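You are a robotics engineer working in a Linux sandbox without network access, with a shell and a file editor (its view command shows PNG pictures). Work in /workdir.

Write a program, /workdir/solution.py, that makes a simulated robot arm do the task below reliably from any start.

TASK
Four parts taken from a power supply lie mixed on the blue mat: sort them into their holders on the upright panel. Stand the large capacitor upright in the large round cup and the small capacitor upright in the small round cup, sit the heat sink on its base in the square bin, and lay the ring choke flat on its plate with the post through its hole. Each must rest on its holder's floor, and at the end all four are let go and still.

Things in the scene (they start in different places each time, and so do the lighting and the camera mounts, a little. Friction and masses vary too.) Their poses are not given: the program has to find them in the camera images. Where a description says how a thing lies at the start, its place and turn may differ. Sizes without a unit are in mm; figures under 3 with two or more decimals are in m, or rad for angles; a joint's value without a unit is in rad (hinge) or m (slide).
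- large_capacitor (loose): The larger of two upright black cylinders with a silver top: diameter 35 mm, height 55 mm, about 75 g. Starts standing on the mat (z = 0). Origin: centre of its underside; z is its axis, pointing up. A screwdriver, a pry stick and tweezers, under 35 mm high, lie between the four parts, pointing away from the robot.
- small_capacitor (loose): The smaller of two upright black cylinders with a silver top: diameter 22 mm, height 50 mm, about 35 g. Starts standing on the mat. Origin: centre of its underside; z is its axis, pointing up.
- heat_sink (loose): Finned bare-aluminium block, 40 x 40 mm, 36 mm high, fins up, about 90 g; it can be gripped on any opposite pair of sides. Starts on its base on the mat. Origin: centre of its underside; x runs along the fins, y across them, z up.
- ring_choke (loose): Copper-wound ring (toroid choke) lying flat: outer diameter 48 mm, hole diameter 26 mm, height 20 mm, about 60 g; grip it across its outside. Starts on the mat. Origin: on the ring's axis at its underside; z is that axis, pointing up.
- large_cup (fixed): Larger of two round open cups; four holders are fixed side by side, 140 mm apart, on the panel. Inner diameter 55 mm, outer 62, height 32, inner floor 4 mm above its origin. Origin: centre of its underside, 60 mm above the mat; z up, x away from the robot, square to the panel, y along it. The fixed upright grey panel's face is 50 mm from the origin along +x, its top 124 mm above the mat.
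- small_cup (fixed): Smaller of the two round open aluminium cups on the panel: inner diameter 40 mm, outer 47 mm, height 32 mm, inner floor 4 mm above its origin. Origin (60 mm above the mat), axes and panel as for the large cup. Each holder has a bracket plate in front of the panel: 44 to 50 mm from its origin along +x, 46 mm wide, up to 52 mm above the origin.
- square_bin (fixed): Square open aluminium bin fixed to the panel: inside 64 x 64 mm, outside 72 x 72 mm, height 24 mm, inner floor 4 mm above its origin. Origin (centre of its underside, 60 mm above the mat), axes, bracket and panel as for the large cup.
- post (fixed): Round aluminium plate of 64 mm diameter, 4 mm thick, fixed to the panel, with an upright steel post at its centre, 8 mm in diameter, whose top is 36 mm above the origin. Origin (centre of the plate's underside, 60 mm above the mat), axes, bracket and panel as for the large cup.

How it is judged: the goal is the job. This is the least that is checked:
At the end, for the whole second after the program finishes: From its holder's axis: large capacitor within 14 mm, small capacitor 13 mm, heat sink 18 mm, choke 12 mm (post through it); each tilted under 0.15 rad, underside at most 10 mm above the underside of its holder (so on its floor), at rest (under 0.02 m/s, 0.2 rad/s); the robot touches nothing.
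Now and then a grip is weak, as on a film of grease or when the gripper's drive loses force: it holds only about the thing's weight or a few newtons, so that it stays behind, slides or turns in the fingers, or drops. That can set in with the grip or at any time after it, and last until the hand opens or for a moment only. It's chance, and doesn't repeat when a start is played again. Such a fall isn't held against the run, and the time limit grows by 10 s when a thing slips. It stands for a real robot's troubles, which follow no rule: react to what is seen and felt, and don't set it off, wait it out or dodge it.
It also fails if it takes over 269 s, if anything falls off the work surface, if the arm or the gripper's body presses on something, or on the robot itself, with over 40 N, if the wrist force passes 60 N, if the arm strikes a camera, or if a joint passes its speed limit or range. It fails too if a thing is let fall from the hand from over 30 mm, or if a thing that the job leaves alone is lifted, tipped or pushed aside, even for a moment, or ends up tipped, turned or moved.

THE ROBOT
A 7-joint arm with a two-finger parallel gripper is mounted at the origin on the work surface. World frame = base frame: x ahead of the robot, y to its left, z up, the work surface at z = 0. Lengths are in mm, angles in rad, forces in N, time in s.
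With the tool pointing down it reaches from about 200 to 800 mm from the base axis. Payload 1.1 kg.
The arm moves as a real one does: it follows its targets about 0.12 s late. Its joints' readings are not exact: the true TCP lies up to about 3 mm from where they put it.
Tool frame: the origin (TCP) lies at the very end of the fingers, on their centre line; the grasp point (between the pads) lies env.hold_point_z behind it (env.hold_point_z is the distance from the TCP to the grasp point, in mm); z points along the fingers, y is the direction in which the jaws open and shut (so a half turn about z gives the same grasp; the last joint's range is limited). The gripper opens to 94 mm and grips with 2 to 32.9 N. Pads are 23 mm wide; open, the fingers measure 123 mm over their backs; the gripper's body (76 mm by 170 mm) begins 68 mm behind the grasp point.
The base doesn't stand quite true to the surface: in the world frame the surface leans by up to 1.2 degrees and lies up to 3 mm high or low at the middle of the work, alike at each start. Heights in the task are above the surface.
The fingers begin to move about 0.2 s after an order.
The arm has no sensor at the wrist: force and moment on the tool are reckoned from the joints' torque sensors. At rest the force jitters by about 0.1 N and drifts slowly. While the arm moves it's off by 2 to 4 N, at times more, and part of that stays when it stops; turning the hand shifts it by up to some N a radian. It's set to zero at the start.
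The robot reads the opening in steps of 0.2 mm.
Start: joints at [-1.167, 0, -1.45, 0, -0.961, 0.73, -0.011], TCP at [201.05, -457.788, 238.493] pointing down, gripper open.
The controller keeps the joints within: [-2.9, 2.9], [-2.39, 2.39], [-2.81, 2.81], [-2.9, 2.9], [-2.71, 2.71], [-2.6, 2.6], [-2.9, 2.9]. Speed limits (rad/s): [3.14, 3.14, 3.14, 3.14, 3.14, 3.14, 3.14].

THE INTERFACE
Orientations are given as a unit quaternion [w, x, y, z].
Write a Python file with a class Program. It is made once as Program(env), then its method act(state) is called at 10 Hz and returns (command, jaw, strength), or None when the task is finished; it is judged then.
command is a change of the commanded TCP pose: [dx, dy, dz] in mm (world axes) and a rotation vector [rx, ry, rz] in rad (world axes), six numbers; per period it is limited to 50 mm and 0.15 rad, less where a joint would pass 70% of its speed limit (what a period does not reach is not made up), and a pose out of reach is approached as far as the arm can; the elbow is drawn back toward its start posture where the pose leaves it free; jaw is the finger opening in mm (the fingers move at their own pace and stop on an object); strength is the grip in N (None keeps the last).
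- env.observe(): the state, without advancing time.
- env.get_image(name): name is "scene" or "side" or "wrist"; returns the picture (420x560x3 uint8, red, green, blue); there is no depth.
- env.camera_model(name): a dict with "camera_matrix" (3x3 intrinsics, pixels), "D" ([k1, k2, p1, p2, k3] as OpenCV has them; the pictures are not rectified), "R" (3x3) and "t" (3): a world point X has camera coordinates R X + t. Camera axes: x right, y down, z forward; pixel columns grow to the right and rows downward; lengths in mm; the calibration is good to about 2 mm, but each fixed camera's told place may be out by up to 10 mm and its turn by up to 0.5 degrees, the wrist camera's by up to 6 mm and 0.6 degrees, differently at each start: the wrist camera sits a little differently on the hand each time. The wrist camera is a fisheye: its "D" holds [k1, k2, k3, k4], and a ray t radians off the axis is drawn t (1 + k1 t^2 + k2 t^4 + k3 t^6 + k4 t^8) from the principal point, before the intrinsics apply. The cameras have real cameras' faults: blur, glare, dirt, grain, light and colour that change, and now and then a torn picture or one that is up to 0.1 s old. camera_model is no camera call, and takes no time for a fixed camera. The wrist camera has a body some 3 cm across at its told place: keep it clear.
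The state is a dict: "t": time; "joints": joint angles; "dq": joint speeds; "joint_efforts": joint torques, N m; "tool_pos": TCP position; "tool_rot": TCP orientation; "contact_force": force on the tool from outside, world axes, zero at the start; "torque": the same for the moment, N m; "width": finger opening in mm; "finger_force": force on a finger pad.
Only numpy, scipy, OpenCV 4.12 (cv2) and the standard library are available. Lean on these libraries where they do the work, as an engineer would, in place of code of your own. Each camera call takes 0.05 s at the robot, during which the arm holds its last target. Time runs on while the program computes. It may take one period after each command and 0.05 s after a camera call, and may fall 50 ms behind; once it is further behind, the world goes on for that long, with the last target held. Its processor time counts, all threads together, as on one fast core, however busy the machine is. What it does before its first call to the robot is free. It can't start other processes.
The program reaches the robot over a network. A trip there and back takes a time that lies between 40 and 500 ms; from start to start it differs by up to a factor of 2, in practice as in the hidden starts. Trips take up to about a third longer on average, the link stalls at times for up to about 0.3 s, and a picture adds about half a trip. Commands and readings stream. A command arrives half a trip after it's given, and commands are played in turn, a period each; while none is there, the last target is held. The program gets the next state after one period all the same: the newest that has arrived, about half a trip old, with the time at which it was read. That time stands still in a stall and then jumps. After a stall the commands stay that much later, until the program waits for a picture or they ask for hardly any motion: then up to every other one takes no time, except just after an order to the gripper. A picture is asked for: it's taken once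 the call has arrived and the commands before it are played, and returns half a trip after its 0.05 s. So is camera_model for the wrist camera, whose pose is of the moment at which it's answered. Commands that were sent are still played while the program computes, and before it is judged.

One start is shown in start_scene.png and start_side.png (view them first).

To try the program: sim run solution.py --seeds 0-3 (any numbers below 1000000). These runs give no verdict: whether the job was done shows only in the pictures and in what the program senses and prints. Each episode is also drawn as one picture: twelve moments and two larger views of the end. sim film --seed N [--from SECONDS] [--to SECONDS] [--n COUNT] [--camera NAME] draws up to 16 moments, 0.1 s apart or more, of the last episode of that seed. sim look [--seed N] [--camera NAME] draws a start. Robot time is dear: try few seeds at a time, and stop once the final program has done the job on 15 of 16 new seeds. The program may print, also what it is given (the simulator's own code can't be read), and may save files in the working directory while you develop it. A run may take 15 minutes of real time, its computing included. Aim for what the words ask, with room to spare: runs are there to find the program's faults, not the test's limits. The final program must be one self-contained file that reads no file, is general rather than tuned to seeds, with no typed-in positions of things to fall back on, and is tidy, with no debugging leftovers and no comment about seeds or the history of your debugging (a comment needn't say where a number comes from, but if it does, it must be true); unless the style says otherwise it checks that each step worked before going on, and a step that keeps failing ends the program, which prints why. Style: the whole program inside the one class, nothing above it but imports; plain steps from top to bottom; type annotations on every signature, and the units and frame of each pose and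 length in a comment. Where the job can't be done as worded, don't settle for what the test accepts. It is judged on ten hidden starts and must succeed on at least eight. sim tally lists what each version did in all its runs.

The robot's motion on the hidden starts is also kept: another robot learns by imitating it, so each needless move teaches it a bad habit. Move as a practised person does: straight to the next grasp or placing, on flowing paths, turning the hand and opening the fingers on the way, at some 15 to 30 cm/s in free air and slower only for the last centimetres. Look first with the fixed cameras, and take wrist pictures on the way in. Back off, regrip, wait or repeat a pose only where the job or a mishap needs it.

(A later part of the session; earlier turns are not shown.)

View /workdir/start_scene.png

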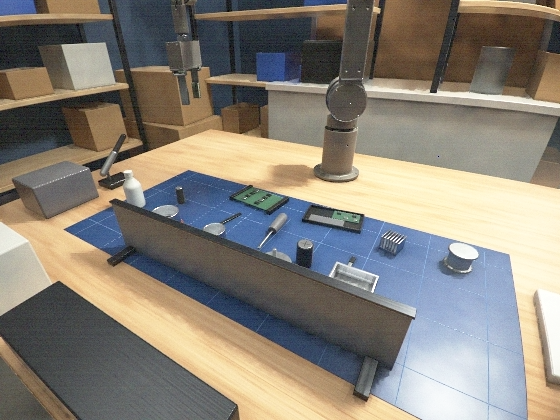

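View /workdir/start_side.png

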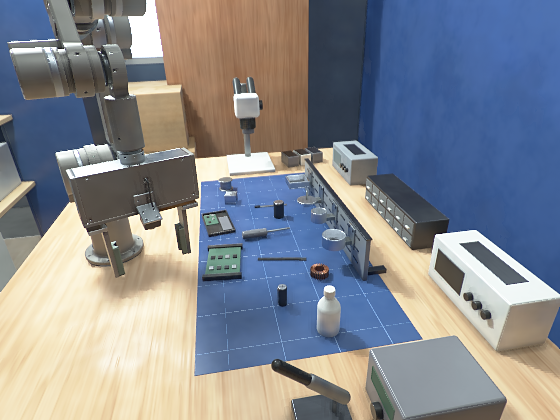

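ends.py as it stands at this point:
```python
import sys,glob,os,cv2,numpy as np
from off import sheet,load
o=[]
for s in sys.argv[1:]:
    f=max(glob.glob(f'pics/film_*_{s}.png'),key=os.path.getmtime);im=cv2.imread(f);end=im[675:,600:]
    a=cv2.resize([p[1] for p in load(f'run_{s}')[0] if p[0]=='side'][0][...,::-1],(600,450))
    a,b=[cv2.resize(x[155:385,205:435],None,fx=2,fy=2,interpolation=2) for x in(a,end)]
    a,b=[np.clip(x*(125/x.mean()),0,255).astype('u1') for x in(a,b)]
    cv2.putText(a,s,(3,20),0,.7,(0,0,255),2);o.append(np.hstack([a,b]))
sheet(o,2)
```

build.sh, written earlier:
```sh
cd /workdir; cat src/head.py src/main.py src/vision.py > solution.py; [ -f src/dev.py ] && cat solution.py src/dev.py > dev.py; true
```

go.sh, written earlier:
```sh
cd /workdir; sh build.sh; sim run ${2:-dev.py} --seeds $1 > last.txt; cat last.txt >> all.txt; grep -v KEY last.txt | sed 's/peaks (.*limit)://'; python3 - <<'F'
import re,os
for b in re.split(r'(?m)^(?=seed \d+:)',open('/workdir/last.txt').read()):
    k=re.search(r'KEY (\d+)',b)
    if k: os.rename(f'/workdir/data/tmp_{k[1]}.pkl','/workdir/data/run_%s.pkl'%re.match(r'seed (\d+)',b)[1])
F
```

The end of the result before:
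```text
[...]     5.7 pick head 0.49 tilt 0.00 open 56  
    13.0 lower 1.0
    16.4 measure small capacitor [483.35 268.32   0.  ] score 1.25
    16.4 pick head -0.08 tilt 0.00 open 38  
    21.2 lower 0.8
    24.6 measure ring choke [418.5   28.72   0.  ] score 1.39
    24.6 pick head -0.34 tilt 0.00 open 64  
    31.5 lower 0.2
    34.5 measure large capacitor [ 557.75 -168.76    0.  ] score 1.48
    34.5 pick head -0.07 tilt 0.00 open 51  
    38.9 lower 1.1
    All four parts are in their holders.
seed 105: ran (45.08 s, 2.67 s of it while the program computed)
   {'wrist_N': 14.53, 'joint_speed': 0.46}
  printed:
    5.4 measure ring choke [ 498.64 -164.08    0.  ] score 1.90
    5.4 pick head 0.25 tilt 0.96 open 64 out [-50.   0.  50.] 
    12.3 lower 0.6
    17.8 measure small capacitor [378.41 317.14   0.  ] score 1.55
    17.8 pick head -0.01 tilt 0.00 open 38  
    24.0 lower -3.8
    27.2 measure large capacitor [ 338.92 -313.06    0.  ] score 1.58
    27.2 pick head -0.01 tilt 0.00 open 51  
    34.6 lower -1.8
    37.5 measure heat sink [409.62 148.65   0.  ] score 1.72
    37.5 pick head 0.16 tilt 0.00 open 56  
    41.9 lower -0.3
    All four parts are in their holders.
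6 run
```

```bash
cd /workdir && cat src/head.py src/main.py
```

```bash
cd /workdir && python3 ends.py 100 101 102 103 104 105; cat ed.py go.sh build.sh; sim tally | tail -20
```

```text
from itertools import permutations, product
from types import SimpleNamespace
from typing import Any, Callable, Generator, Optional, Sequence

import cv2
import numpy as np
from scipy.interpolate import interp1d
from scipy.ndimage import map_coordinates, maximum_filter, uniform_filter1d
from scipy.optimize import linear_sum_assignment, minimize
from scipy.spatial.distance import cdist
from scipy.spatial.transform import Rotation


class Program:
    """Sorts four power-supply parts from the mat into their holders on the panel.

    Lengths are in mm, angles in rad, forces in N and times in s. A pose is a 4x4 matrix.
    Poses and points are in the bench frame unless a comment says otherwise: that is the
    base frame, tilted and lowered so that the mat is its plane z = 0.
    """

    # The mat's plane in the base frame, measured with the wrist camera.
    MAT_LEAN = (0.0149, -0.0066, 0.0)  # rotation vector
    MAT_HEIGHT = -4.7  # under the base axis
    WORK_AREA = ((260.0, -480.0), (700.0, 480.0))  # least and greatest x, y searched for parts

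    # Panel frame: on the mat below the middle of the row of holders, axes as the holders'.
    SLOTS = (-210.0, -70.0, 70.0, 210.0)  # y of the holders
    HOLDER_Z = 60.0
    FLOOR_Z = 64.0
    CLOSE = 72.0  # a part nearer than this to a holder's axis may have to be drawn out

    # What the wrist camera sees of the open hand (tool frame), measured in its pictures.
    PLATE_HOLES = ((-50.87, 9.23, -104.31), (-50.96, -5.60, -104.34),
                   (-37.55, 9.21, -110.58), (-37.60, -5.65, -110.64))
    HAND_LINES = (((-55.46, -11.21, -101.92), (-55.46, 14.34, -101.92)),
                  ((-55.46, 14.34, -101.92), (-39.0, 14.34, -109.4)),
                  ((-55.46, -11.21, -101.92), (-39.0, -11.21, -109.4)),
                  ((-13.45, 60.44, -3.0), (-13.45, 60.44, -60.0)),
                  ((-13.45, -59.45, -42.0), (-13.45, -59.45, -62.0)),
                  ((10.72, 46.98, -4.0), (10.72, 46.98, -42.0)),
                  ((-10.32, 48.5, 0.0), (-10.32, 55.0, 0.0)),
                  ((-19.21, 20.0, -94.65), (-19.21, 34.0, -94.65)))

    # The arm, fitted to its own readings: each joint's axis and the link after it (joint frame).
    JOINT_AXES = ((0, 0, 1), (0, 1, 0), (0, -1, 0), (0, 0, 1), (0, -1, 0), (0, 1, 0), (0, 0, 1))
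    LINKS = ((0, 10.86, 252.78), (0, 0, 325.0), (0, 0, 421.01), (0, -5.6, 0), (0, 0, 122.79),
             (0, 0, 298.11), (0, 0, 0))
    JOINT_RANGES = (2.9, 2.39, 2.81, 2.9, 2.71, 2.6, 2.9)
    JOINT_STEP = 0.15  # most that a joint is asked to turn in a period

    # Boxes round the hand (tool frame, two corners each): body, plate, camera, wrist.
    HAND_BOXES = (((-38, -85, -170), (38, 85, -79.5)), ((-60, -15, -115), (-38, 17, -85)),
                  ((-100, -5, -174), (-57, 38, -131)), ((-45, -45, -330), (45, 45, -170)))
    PAD = 11.5  # half a pad's width
    FINGER = 14.5  # a finger's thickness
    PLAY = 16.0  # how much wider than a part the fingers open
    GRIP, FULL_GRIP = 18.0, 32.0  # as a rule, and once the grip is felt to weaken
    FAST, NEAR, SLOW = 270.0, 140.0, 45.0  # mm/s: in free air, near things, onto contact
    TURN_RATE = 1.1  # rad/s
    SURE = 0.6  # least belief, summed over the views, in a part that counts as found
    BARRED = 100.0  # the cost from which on a grasp is ruled out
    TRIES = 7  # for each part

    # Layers of a picture's feature map; layers 0 and 1 hold the direction of its edges.
    RELIEF, DARK, PALE, COPPER, RIBBED = 2, 3, 4, 5, 6
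    UP = np.array([0.0, 0.0, 1.0])

    class Failure(Exception):
        """The job cannot go on."""

    class Mishap(Exception):
        """A step went wrong; the part is to be looked for and taken again."""

    def __init__(self, env: Any) -> None:
        self.env = env
        self.bench = self.pose((0, 0, self.MAT_HEIGHT), self.MAT_LEAN)  # base frame
        self.compass = self.spokes(20)[:, :2]
        self.area = self.grid(*self.WORK_AREA, 4.0)
        self.parts = [
            self.make_part("ring choke", self.choke_shape(), 48, 20, self.post_shape(), 0, [0.6]),
            self.make_part("large capacitor", self.capacitor_shape(17.5, 55), 35, 55,
                           self.cup_shape(27.5, 31), 28, [0.95, 0.85, 1.25]),
            self.make_part("small capacitor", self.capacitor_shape(11, 50), 22, 50,
                           self.cup_shape(20, 23.5), 28, [0.95, 0.85, 1.25]),
            self.make_part("heat sink", self.heat_sink_shape(), 40, 36, self.bin_shape(), 20,
                           [1.05, 0.75, 0.85], is_round=False)]
        self.panel = SimpleNamespace(shape=self.panel_shape(), pose=np.eye(4))
        shape = self.bottle_shape()  # the one tall thing that stands about on the mat
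        self.bottle = SimpleNamespace(shape=shape, points=self.thinned(shape.edges[:, :3]),
                                      pose=np.eye(4))
        self.lenses: dict[str, SimpleNamespace] = {}
        self.cameras: dict[str, np.ndarray] = {}  # poses; the wrist camera's in the tool frame
        self.first_views: dict[str, SimpleNamespace] = {}  # of the fixed cameras
        self.state: dict = {}
        self.target = np.eye(4)  # the commanded tool pose
        self.jaw = 94.0  # the commanded opening
        self.strength = self.GRIP
        self.load: Optional[SimpleNamespace] = None  # the grasp in use while a part is held
        self.felt: list[tuple[float, float]] = []  # each period's tool height and upward force
        self.steps = self.run()

    def make_part(self, name: str, shape: SimpleNamespace, width: float, height: float,
                  holder: SimpleNamespace, depth: float, marks: Sequence[float],
                  is_round: bool = True) -> SimpleNamespace:
        """A part's record; `depth` is how far its holder's wall rises above the floor, and `marks`
        are the least scores at which a wrist picture shows it upright, on its side or on its head.

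        `upright`, `toppled` and `leaning` list its stances: poses with its middle over the origin.
        `belief` maps the evidence for it over the work area, `slot` is its holder's pose in the
        panel frame, and `seat` the holder's x and y once the wrist camera has seen it.
        """
        def tilted(tilt: float, count: int, span: float = 2 * np.pi) -> list[np.ndarray]:
            rise = (height * abs(np.cos(tilt)) + width * np.sin(tilt)) / 2
            rolls = (0, np.pi / 2) if 0 < tilt < np.pi and not is_round else (0,)
            return [self.pose(rise * self.UP, span * i / count * self.UP)
                    @ self.pose((0, 0, 0), (0, tilt, 0))
                    @ self.pose(-height / 2 * self.UP, roll * self.UP)
                    for i, roll in product(range(count), rolls)]

        turns = 1 if is_round else 12
        toppled = tilted(np.pi / 2, 20) + tilted(np.pi, turns, np.pi)
        floor = self.disc(np.array([0.3, 0.65]) * holder.edges[:, 0].max(), 0)[0]
        return SimpleNamespace(
            name=name, shape=shape, width=width, height=height, is_round=is_round, holder=holder,
            depth=depth, points=self.thinned(shape.edges[:, :3]),
            holder_points=self.thinned(np.vstack([holder.edges[:, :3], floor])),
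            upright=tilted(0, turns, np.pi), toppled=toppled if height > width / 2 else [],
            leaning=tilted(0.5, 12), has_fallen=False, belief=None, pose=np.eye(4),
            slot=np.eye(4), seat=None, is_found=False, is_blocked=False, is_placed=False,
            is_top_known=True, troubles=[], marks=marks)

    def act(self, state: dict) -> Optional[tuple]:
        self.state = state
        self.felt.append((self.tool()[2, 3], state["contact_force"][2]))
        return next(self.steps, None)

    # ---- The job

    def run(self) -> Generator:
        try:
            self.survey()
            while self.loose():
                yield from self.sort(self.next_part())
            yield from self.follow(self.paced(self.path(self.way_up())))
            print("All four parts are in their holders.")
        except (self.Failure, self.Mishap) as reason:
            print(f"Stopped: {reason}.")

    def survey(self) -> None:
        """From the start pose: calibrate the cameras, find the holders, the parts and the bottle."""
        for name in ("scene", "side", "wrist"):
            model = self.env.camera_model(name)
            self.lenses[name] = self.make_lens(model, name == "wrist")
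            inward = self.pose(model["t"], Rotation.from_matrix(model["R"]).as_rotvec())
            self.cameras[name] = np.linalg.inv(inward @ self.bench)
        self.state = self.env.observe()
        told = np.linalg.inv(self.tool()) @ self.cameras["wrist"]
        for _ in range(3):
            image = self.env.get_image("wrist")
            self.cameras["wrist"], score = self.calibrate_wrist(image, told)
            if score > 0.85:
                break
        else:
            raise self.Failure("the wrist camera cannot make out the hand")
        for _ in range(3):
            views = {name: self.fixed_view(name) for name in ("scene", "side")}
            if any(self.find_holders(views, self.find_panel(view)) for view in views.values()):
                break
        else:
            raise self.Failure("the fixed cameras cannot make out the panel and its holders")

        self.first_views = views
        views = [self.mat_view(view) for view in (*views.values(), self.wrist_view(image))]
        self.target = self.tool()
        belief = sum(self.evidence(view, self.bottle.shape, [np.eye(4)]) for view in views)
        self.bottle.pose = self.pose(self.peak(belief))
        for part in self.parts:
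            part.belief = sum(self.evidence(view, part.shape, part.upright) for view in views)
            part.belief -= np.linalg.norm(self.area, axis=2) > self.WORK_AREA[1][0]
        self.guess_places()

    def next_part(self) -> SimpleNamespace:
        """The first part of the shortest round.

        Parts near the holders come early, while there is most room, but after any part that stands
        before them. Parts not yet found come late, as they may show on the way.
        """
        def stands_before(other: SimpleNamespace, part: SimpleNamespace) -> bool:
            there, here = self.centre(other), self.centre(part)
            return (np.linalg.norm(there - here) < 140
                    and self.setback(there) > self.setback(here) + 15)

        def length(order: tuple) -> float:
            total, place = 0.0, self.target[:3, 3]
            for rank, part in enumerate(order):
                total += np.linalg.norm((self.centre(part) - place)[:2])
                if self.holder_gap(self.centre(part)) < self.CLOSE:
                    total += 300 * rank + 1500 * any(stands_before(p, part) for p in order[rank:])
                elif not part.is_found:
                    total -= 500 * rank
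                place = self.seat(part)[:3, 3]
            return total

        orders = [order for order in permutations(self.loose()) if not order[0].is_blocked]
        if not orders:
            raise self.Failure(f"the hand has no room to take the {self.loose()[0].name}")
        return min(orders, key=length)[0]

    def sort(self, part: SimpleNamespace) -> Generator:
        """Bring one part into its holder, unless it cannot be found or reached just now."""
        while not part.is_placed:
            if len(part.troubles) >= self.TRIES:
                raise self.Failure(f"gave up on the {part.name}: {'; '.join(part.troubles)}")
            grasp = yield from self.approach(part)
            if grasp is None:
                return
            try:
                yield from self.pick(grasp)
                if grasp.purpose == "insert":
                    yield from self.insert(grasp)
                else:
                    yield from self.set_down(grasp)
                    part.troubles.append("it needed another grip")
            except self.Mishap as mishap:
                print(f"The {part.name}: {mishap}; looking for it.")
                part.troubles.append(str(mishap))
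                yield from self.recover(grasp)
            for other in self.parts:
                other.is_blocked = False

    def approach(self, part: SimpleNamespace) -> Generator:
        """Move in on a part and measure it with the wrist camera. Returns a grasp, if any."""
        centre, ahead = self.centre(part), self.panel.pose[:3, 0]
        if centre[2] > self.HOLDER_Z:
            hover = self.lookout(centre)
        elif self.holder_gap(centre) < self.CLOSE:
            hover = self.slant_view(centre, -ahead)
        else:
            short = np.clip(120 - self.holder_gap(centre), 45 if part.has_fallen else 28, 50)
            hover = self.hand(centre - short * ahead + 85 * self.UP, self.azimuth(ahead), 0)
        view = yield from self.look_from(hover, self.way_up(), part)
        found = self.identify(view, part)
        if part.is_found and not found:  # the picture may be torn
            view = yield from self.look()
            found = self.identify(view, part)
        part.is_found = found
        self.reconsider(view)
        if not found:
            part.troubles.append("it was not found")
            return None
        clutter = self.find_clutter(view, part)
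        if abs(part.pose[2, 2]) < 0.5 and not part.is_top_known:
            yield from self.tell_ends(part)
        grasp = self.plan_grasp(part, clutter)
        part.is_blocked = grasp is None
        return grasp

    def pick(self, grasp: SimpleNamespace) -> Generator:
        """Bring the fingers round the part, close them, and check that they hold it."""
        way_in = [(pose, self.NEAR) for pose in grasp.way_out[::-1]] + [(grasp.pose, self.SLOW)]
        if self.strain([grasp.way_out[-1]]) > 4:  # with the wrist near straight, motion gets lost
            yield from self.travel([], way_in[:1], grasp.opening)
            yield from self.wait(lambda: abs(self.state["dq"]).max() < 0.04)
            self.catch_up()
        yield from self.travel([], way_in, grasp.opening)
        self.jaw, self.strength = 0.0, self.GRIP
        yield from self.wait(lambda: self.state["finger_force"] > 0.75 * self.GRIP
                             or self.state["width"] < grasp.part.width - 6, 14)
        if not grasp.part.width - 6 < self.state["width"] < grasp.width + 5:
            raise self.Mishap("the fingers did not close on its sides")
        self.load = grasp

    def set_down(self, grasp: SimpleNamespace) -> Generator:
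        """Put the part back on the mat, where and how it can be gripped for its holder."""
        way_out = [(pose, self.NEAR) for pose in grasp.way_out]
        if np.allclose(self.raised(grasp.release, 50), grasp.way_out[-1], atol=0.05):
            yield from self.follow(self.paced(self.path([*way_out[:-1], (grasp.release, self.SLOW)])))
        else:
            yield from self.lower(way_out, grasp.release, 50)
        grasp.part.pose = grasp.release @ grasp.held
< truncated lines 282-724 >
...xis=1) / 100 + self.crowding(poses, solids, layers)
                release = poses[costs.argmin()]
                cost = costs.min() + abs(spin) + self.strain([grasp.way_out[-1], release])
                if cost < least:
                    least, grasp.release = cost, release
        return least

    def strain(self, stops: Sequence[np.ndarray]) -> float:
        """What it costs the arm to take the tool from where it is through some poses.

        To come near a joint's limit is barred, as is rolling the forearm with the wrist straight.
        """
        times = np.arange(len(stops) + 1)
        joints, agility = self.joint_path(
            self.blend(np.array([self.target, *stops]), times, np.arange(0, times[-1] + 0.1, 0.2)))
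        roll = abs(joints[:, 3]).max()
        if (self.JOINT_RANGES - abs(joints)).min() < 0.13 or agility < min(0.03 + 0.03 * roll, 0.08):
            return self.BARRED
        return 0.4 * roll + 1500 * max(0.13 - agility, 0) ** 2

    # ---- Looking

    def fixed_view(self, name: str) -> SimpleNamespace:
        return self.make_view(self.env.get_image(name), self.lenses[name], self.cameras[name])

    def wrist_view(self, image: np.ndarray) -> SimpleNamespace:
        """The view in a wrist picture just taken, without the hand and what it holds."""
        self.state = self.env.observe()
        tool = self.tool()
        plate = np.reshape(self.HAND_LINES[:3], (-1, 3)) * (1.005, 1.03, 1)
        bodies = [self.corners(*box) for box in self.finger_boxes(self.state["width"])]
        bodies += [np.vstack([plate, plate + (25, 0, -11)]),
                   self.corners((-20, -90, -96), (38, 90, -80))]
        if self.load:
            bodies.append(self.apply(self.load.held, self.load.part.points))
        view = self.make_view(image, self.lenses["wrist"], tool @ self.cameras["wrist"])
        return self.blank(view, [self.apply(tool, body) for body in bodies])

    def mat_view(self, view: SimpleNamespace, keep_panel: bool = False) -> SimpleNamespace:
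        """A view without the holders and the panel, which hide the mat."""
        bodies = [self.apply(self.panel.pose @ p.slot, p.holder.edges[:, :3]) for p in self.parts]
        bodies += [self.apply(p.pose, p.points) for p in self.parts if p.is_placed]
        if not keep_panel:
            bodies.append(self.apply(self.panel.pose, self.corners((47, -300, 0), (63, 300, 124))))
        return self.blank(view, bodies)

    def look_from(self, pose: np.ndarray, way_out: list, part: SimpleNamespace) -> Generator:
        """Go to a pose, or as low over it as is clear, opening the fingers for a part, and look."""
        solids, things = self.hand_solids(part.width + self.PLAY), self.obstacles(None)
        while self.clearance(pose[None], solids, things)[0] < 18:
            pose = self.raised(pose, 10)
        yield from self.travel(way_out, [(pose, self.FAST)], part.width + self.PLAY)
        return (yield from self.look())

    def tell_ends(self, part: SimpleNamespace) -> Generator:
        """Look at one end of a part that lies on its side, to tell its top from its underside."""
        centre, axis = self.centre(part), part.pose[:3, 2]
        side = axis * np.copysign(1, -axis @ centre)
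        view = yield from self.look_from(self.slant_view(centre, side), [], part)
        if part.is_round:
            face = self.disc(part.width * np.array([0.15, 0.3]), part.height * (side @ axis > 0))[0]
            dark = np.median(self.sample(view, view.features[self.DARK], self.apply(part.pose, face)))
            if (dark < 0.3) != (side @ axis > 0):
                part.pose = self.end_for_end(part, part.pose)
        else:
            pose, grade = self.measure(view, part, centre)
            if grade >= 1:
                part.pose = pose
        part.is_top_known = True

    def look(self) -> Generator:
        """Take a wrist picture and measure the holders and the bottle in it. Returns the view."""
        yield from self.follow([self.target] * 2)
        view = self.wrist_view(self.env.get_image("wrist"))
        self.catch_up()
        found = []
        for part in self.parts:
            pose = self.panel.pose @ part.slot
            share = self.shown(view, self.apply(pose, part.holder_points)).mean()
            if share > 0.55 and not part.is_placed:
                stance = self.pose(-pose[:3, 3] * (1, 1, 0)) @ pose
                fit, score = self.locate(view, part.holder, [stance], pose[:3, 3], 20)
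                if score > 0.45 * share:
                    found.append((pose[:3, 3], fit[:3, 3]))
                    if share > 0.7:
                        part.seat = fit[:2, 3]
        if found:
            old, new = np.array(found).transpose(1, 0, 2)
            turn = self.azimuth(new[-1] - new[0], self.azimuth(old[-1] - old[0]))
            self.panel.pose = (self.pose(new.mean(0), turn * self.UP) @ self.pose(-old.mean(0))
                               @ self.panel.pose)
        bottle = self.bottle
        if self.shown(view, self.apply(bottle.pose, bottle.points)).mean() > 0.6:
            fit, score = self.locate(view, bottle.shape, [np.eye(4)], bottle.pose[:3, 3], 14)
            if score > 0.6:
                bottle.pose = fit
        return view

    def stances(self, part: SimpleNamespace) -> list[np.ndarray]:
        """The ways in which a part may now rest on something level."""
        return part.upright + (part.toppled if part.has_fallen else [])

    def identify(self, view: SimpleNamespace, part: SimpleNamespace) -> bool:
        """Measure a part where it is thought to be. Returns whether it is there, and not
        another that looks like it."""
        centre = self.centre(part)
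        pose, grade, winner = *self.measure(view, part, centre), part
        for twin in self.loose():
            if twin is not part and twin.depth == part.depth:
                other, other_grade = self.measure(view, twin, centre)
                if other_grade > grade and np.linalg.norm((other - pose)[:2, 3]) < 22:
                    pose, grade, winner = other, other_grade, twin
        if grade >= 1:
            if winner.is_top_known and pose[:3, 2] @ winner.pose[:3, 2] < -0.5:
                pose = self.end_for_end(winner, pose)
            winner.pose = pose
            self.pin(winner)
            if winner is part:
                return True
        near = self.spread(centre) < 25
        part.belief[near] = np.minimum(part.belief[near], 0) - 0.3
        return False

    def measure(self, view: SimpleNamespace, part: SimpleNamespace, near: np.ndarray
                ) -> tuple[np.ndarray, float]:
        """A part's best pose near a point in a wrist view, and a grade that passes from 1 on."""
        if near[2] > self.HOLDER_Z:
            return self.measure_aloft(view, part, near)
        view = self.mat_view(view, keep_panel=self.setback(view.eye) > -40)
        pose, score = self.locate(view, part.shape, self.stances(part), near, 32)
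        share = max(self.shown(view, self.apply(pose, part.points)).mean() ** 2, 0.5)
        return pose, score / share / part.marks[1 - round(pose[2, 2])]

    def search(self, view: SimpleNamespace, part: SimpleNamespace) -> None:
        """Find a part that was lost: upright where it fell, or else with all three cameras."""
        floors = np.array([self.seat(other)[:3, 3] for other in self.loose()])
        fits = [self.measure_aloft(view, part, f) for f in floors[self.shown(view, floors) > 0]]
        pose, grade = self.measure(view, part, self.centre(part) * (1, 1, 0))
        fits.append((pose, grade - 0.2 if pose[2, 2] > 0.98 else 0))
        pose, grade = max(fits, key=lambda fit: fit[1])
        if grade >= 1:
            part.pose = pose
            self.pin(part)
            offset = (pose - self.seat(part))[:3, 3]
            part.is_placed = bool(pose[2, 2] > np.cos(0.12) and np.linalg.norm(offset) < 17)
            return
        part.belief = self.evidence(self.mat_view(view), part.shape, self.stances(part))
        places = self.area + 14 * self.UP
        for name, first in self.first_views.items():
            fixed = self.mat_view(self.fixed_view(name))
            # What a fixed camera has seen from the start is not the fallen part.
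            change = abs(fixed.features - first.features)[self.DARK:self.RIBBED].max(0)
            change = self.sample(fixed, cv2.blur(change, (7, 7)), places)
            part.belief += self.evidence(fixed, part.shape, self.stances(part)[::2])
            part.belief -= self.shown(fixed, places) * np.clip(1.5 - change / 0.2, 0, 1)
        self.guess_places()

    def measure_aloft(self, view: SimpleNamespace, part: SimpleNamespace, near: np.ndarray
                      ) -> tuple[np.ndarray, float]:
        """The pose of a part that stands or leans in a holder, and its grade.

        Only what rises above the rim is matched, and not by how it differs from the mat.
        """
        top = SimpleNamespace(edges=part.shape.edges[part.shape.edges[:, 2] >= part.depth],
                              skin=[patch for patch in part.shape.skin
                                    if patch[0] in (self.RELIEF, self.COPPER)])
        upright, leaning = ([self.raised(stance, self.FLOOR_Z) for stance in stances]
                            for stances in (part.upright, part.leaning))
        pose, score = self.locate(view, top, upright, near, 16)
        if score < 0.8:
            tilted, other = self.polish(lambda pose: self.score(view, top, pose),
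                                        self.locate(view, top, leaning, near, 20)[0],
                                        (1, 1, 2, 0.06, 0.06, 0.06))
            if other - 0.25 > score:
                pose, score = tilted, other - 0.25
        return pose, score / 0.52

    def evidence(self, view: SimpleNamespace, shape: SimpleNamespace,
                 stances: Sequence[np.ndarray]) -> np.ndarray:
        """What a view says for or against a shape at each place of the work area."""
        points = self.apply(stances[0], shape.edges[:, :3])
        probes = 0.6 * self.corners(points.min(0), points.max(0)) + 0.4 * points.mean(0)
        share = self.shown(view, self.area[:, :, None] + probes[[0, 3, 5, 6]]).mean(2)
        # Bare mat needs no closer look.
        marked = cv2.blur(view.features[self.DARK:self.RIBBED].max(0), (7, 7))
        worth = (share > 0) & (self.sample(view, marked, self.area + points.mean(0)) > 0.15)
        scores = np.zeros(share.shape)
        if worth.any():
            scores[worth] = self.scan(view, shape, stances, self.area[worth]).max(0)
        scores = scores / np.maximum(share, 0.75) - 0.45 * np.sqrt(share)
        return maximum_filter(np.maximum(scores, -0.2), (3, 5))

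    def find_clutter(self, view: SimpleNamespace, part: SimpleNamespace) -> list[tuple]:
        """Layers (weight, gap wanted, points) of whatever else may lie near a part.

        Outlines on the mat have no known height, so they are given at three, the higher with
        less weight. A last layer stands for the mat that the view does not show.
        """
        smooth = cv2.log(cv2.medianBlur(view.image, 5).astype(np.float32) + 10)
        hue, light = (cv2.morphologyEx(layer, cv2.MORPH_GRADIENT, np.ones((3, 3)))
                      for layer in (smooth[..., 2] - smooth[..., 0], smooth[..., 0]))
        marked = cv2.dilate(view.features[self.DARK:self.RIBBED].max(0), np.ones((5, 5))) > 0.5
        edges = cv2.erode(self.mat_view(view).valid.view(np.uint8), np.ones((9, 9)))
        blueness = np.clip(np.median(smooth[::8, ::8, 2] - smooth[::8, ::8, 0]), 0.35, 0.7)
        edges &= (hue > 0.27 * blueness) | (marked & (light > 0.45 * blueness))
        edges[self.cover(view, [self.apply(part.pose, part.points)], 8)] = 0
        _, labels, stats, _ = cv2.connectedComponentsWithStats(edges)
        rows, columns = np.nonzero(edges & (stats[labels, cv2.CC_STAT_AREA] > 25))
        rays = np.c_[columns, rows, np.ones(len(rows))] @ np.linalg.inv(view.matrix[:, :3]).T

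        def at(height: float) -> np.ndarray:
            return self.thinned(view.eye + rays * (height - view.eye[2]) / rays[:, 2:])

        ground = self.area[::4, ::4].reshape(-1, 3)
        layers = [(10.0, 6.0, at(4)), (1.0, 7.0, at(17)), (0.2, 7.0, at(30)),
                  (1.5, 7.0, ground[self.shown(view, ground) == 0] + 12 * self.UP)]
        return [(weight, gap, points[np.linalg.norm(points - self.centre(part), axis=1) < 260])
                for weight, gap, points in layers]

    def reconsider(self, view: SimpleNamespace) -> None:
        """Look for the parts not yet found in a wrist view, which overrules the earlier views."""
        view = self.mat_view(view)
        for part in self.loose():
            if not part.is_found:
                shown = self.shown(view, self.area + self.UP * part.height / 2)
                part.belief = (np.where(shown, np.minimum(part.belief, 0.2), part.belief)
                               + self.evidence(view, part.shape, self.stances(part)))
        if not all(part.is_found for part in self.loose()):
            self.guess_places()

    def peak(self, belief: np.ndarray) -> np.ndarray:
        return self.area.reshape(-1, 3)[cv2.blur(belief, (5, 3)).argmax()]

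    def spread(self, point: np.ndarray) -> np.ndarray:
        """How far each place of the work area lies from a point, along the mat."""
        return np.hypot(self.area[:, :1, 0] - point[0], self.area[:1, :, 1] - point[1])

    def pin(self, part: SimpleNamespace) -> None:
        """Make a part's measured place the only one that is believed in."""
        part.belief = np.maximum(np.minimum(part.belief, self.SURE / 2),
                                 5 - self.spread(self.centre(part)) / 3)
        part.is_found = True
        for other in self.loose():
            if other is not part and not part.has_fallen:
                other.belief[self.spread(self.centre(part)) < 40] = -0.5

    def guess_places(self) -> None:
        """Put the loose parts at the places that are likeliest together, no two at the same."""
        def share_out(order: tuple) -> list[tuple]:
            free, guesses = before_panel.copy(), []
            for part in order:
                belief = np.where(free, part.belief, -9.0)
                place = self.peak(belief)
                guesses.append((part, place, belief.max()))
                free &= self.spread(place) > apart
            return guesses

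        before_panel = self.setback(self.area) > -40
        apart = 25 if any(part.has_fallen for part in self.loose()) else 48
        best = max(map(share_out, permutations(self.loose())),
                   key=lambda guesses: sum(belief for *_, belief in guesses))
        for part, place, belief in best:
            part.is_found = belief > self.SURE
            if np.linalg.norm((place - self.centre(part))[:2]) > 5:
                part.pose = self.pose(place)
```

```text
import os
def sub(a,b):
    n=0
    for f in('head','main','vision'):
        p=f'/workdir/src/{f}.py';s=open(p).read()
        if a in s: n+=s.count(a);open(p,'w').write(s.replace(a,b))
    if n!=1:print('!!',n,a[:70])
    os.system('sh /workdir/build.sh')
def method(name,new):
    import re
    for f in('main','vision'):
        p=f'/workdir/src/{f}.py';s=open(p).read();a=s.find(f'\n    def {name}(');a+=a>=0
        if a>=0:
            m=re.search(r'\n    (def |@|# ----)',s[a:]);b=a+m.start()+1 if m else len(s)
            open(p,'w').write(s[:a]+(new.strip('\n')+'\n'+('\n' if m else '') if new else '')+s[b:]);os.system('sh /workdir/build.sh');return
    print('!! no',name)
cd /workdir; sh build.sh; python3 -m py_compile dev.py || exit 1; sim run ${2:-dev.py} --seeds $1 > last.txt; cat last.txt >> all.txt; grep -v KEY last.txt | sed 's/peaks (.*limit)://'; python3 - <<'F'
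import re,os
for b in re.split(r'(?m)^(?=seed \d+:)',open('/workdir/last.txt').read()):
    k=re.search(r'KEY (\d+)',b)
    if k: os.rename(f'/workdir/data/tmp_{k[1]}.pkl','/workdir/data/run_%s.pkl'%re.match(r'seed (\d+)',b)[1])
F
cd /workdir; cat src/head.py src/main.py src/vision.py > solution.py; [ -f src/dev.py ] && cat solution.py src/dev.py > dev.py; true
cat dev.py src/inject.py > inj.py
versions 1-2: 25 runs
version 3, probe2.py: 3 runs, on seeds 3-5; peak wrist force 1 N, highest fall 0 mm, largest shift of a thing to be left alone 0 mm
version 4, dev.py: 3 runs, on seeds 4-6; peak wrist force 12 N, highest fall 0 mm, largest shift of a thing to be left alone 0 mm
version 5, dev.py: 3 runs, on seeds 11,16,19; peak wrist force 0 N, highest fall 0 mm, largest shift of a thing to be left alone 0 mm
version 6, dev.py: 3 runs, on seeds 11,16,19; peak wrist force 63 N, highest fall 0 mm, largest shift of a thing to be left alone 0 mm
version 7, dev.py: 3 runs, on seeds 1,13,16; peak wrist force 11 N, highest fall 0 mm, largest shift of a thing to be left alone 1 mm
version 8, dev.py: 4 runs, on seeds 3,13,18,21; peak wrist force 32 N, highest fall 0 mm, largest shift of a thing to be left alone 126 mm
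version 9, dev.py: 3 runs, on seeds 1,11,13; peak wrist force 24 N, highest fall 0 mm, largest shift of a thing to be left alone 0 mm
version 10, dev.py: 1 runs, on seeds 13; peak wrist force 21 N, highest fall 0 mm, largest shift of a thing to be left alone 0 mm
version 11, inj.py: 2 runs, on seeds 5,7; peak wrist force 18 N, highest fall 67 mm, largest shift of a thing to be left alone 13 mm
version 12, dev.py: 1 runs, on seeds 13; peak wrist force 12 N, highest fall 0 mm, largest shift of a thing to be left alone 0 mm
version 13, inj.py: 2 runs, on seeds 7,9; peak wrist force 35 N, highest fall 70 mm, largest shift of a thing to be left alone 9 mm
version 14, dev.py: 6 runs, on seeds 100-105; peak wrist force 16 N, highest fall 0 mm, largest shift of a thing to be left alone 0 mm
The program as it stands hasn't run.
```

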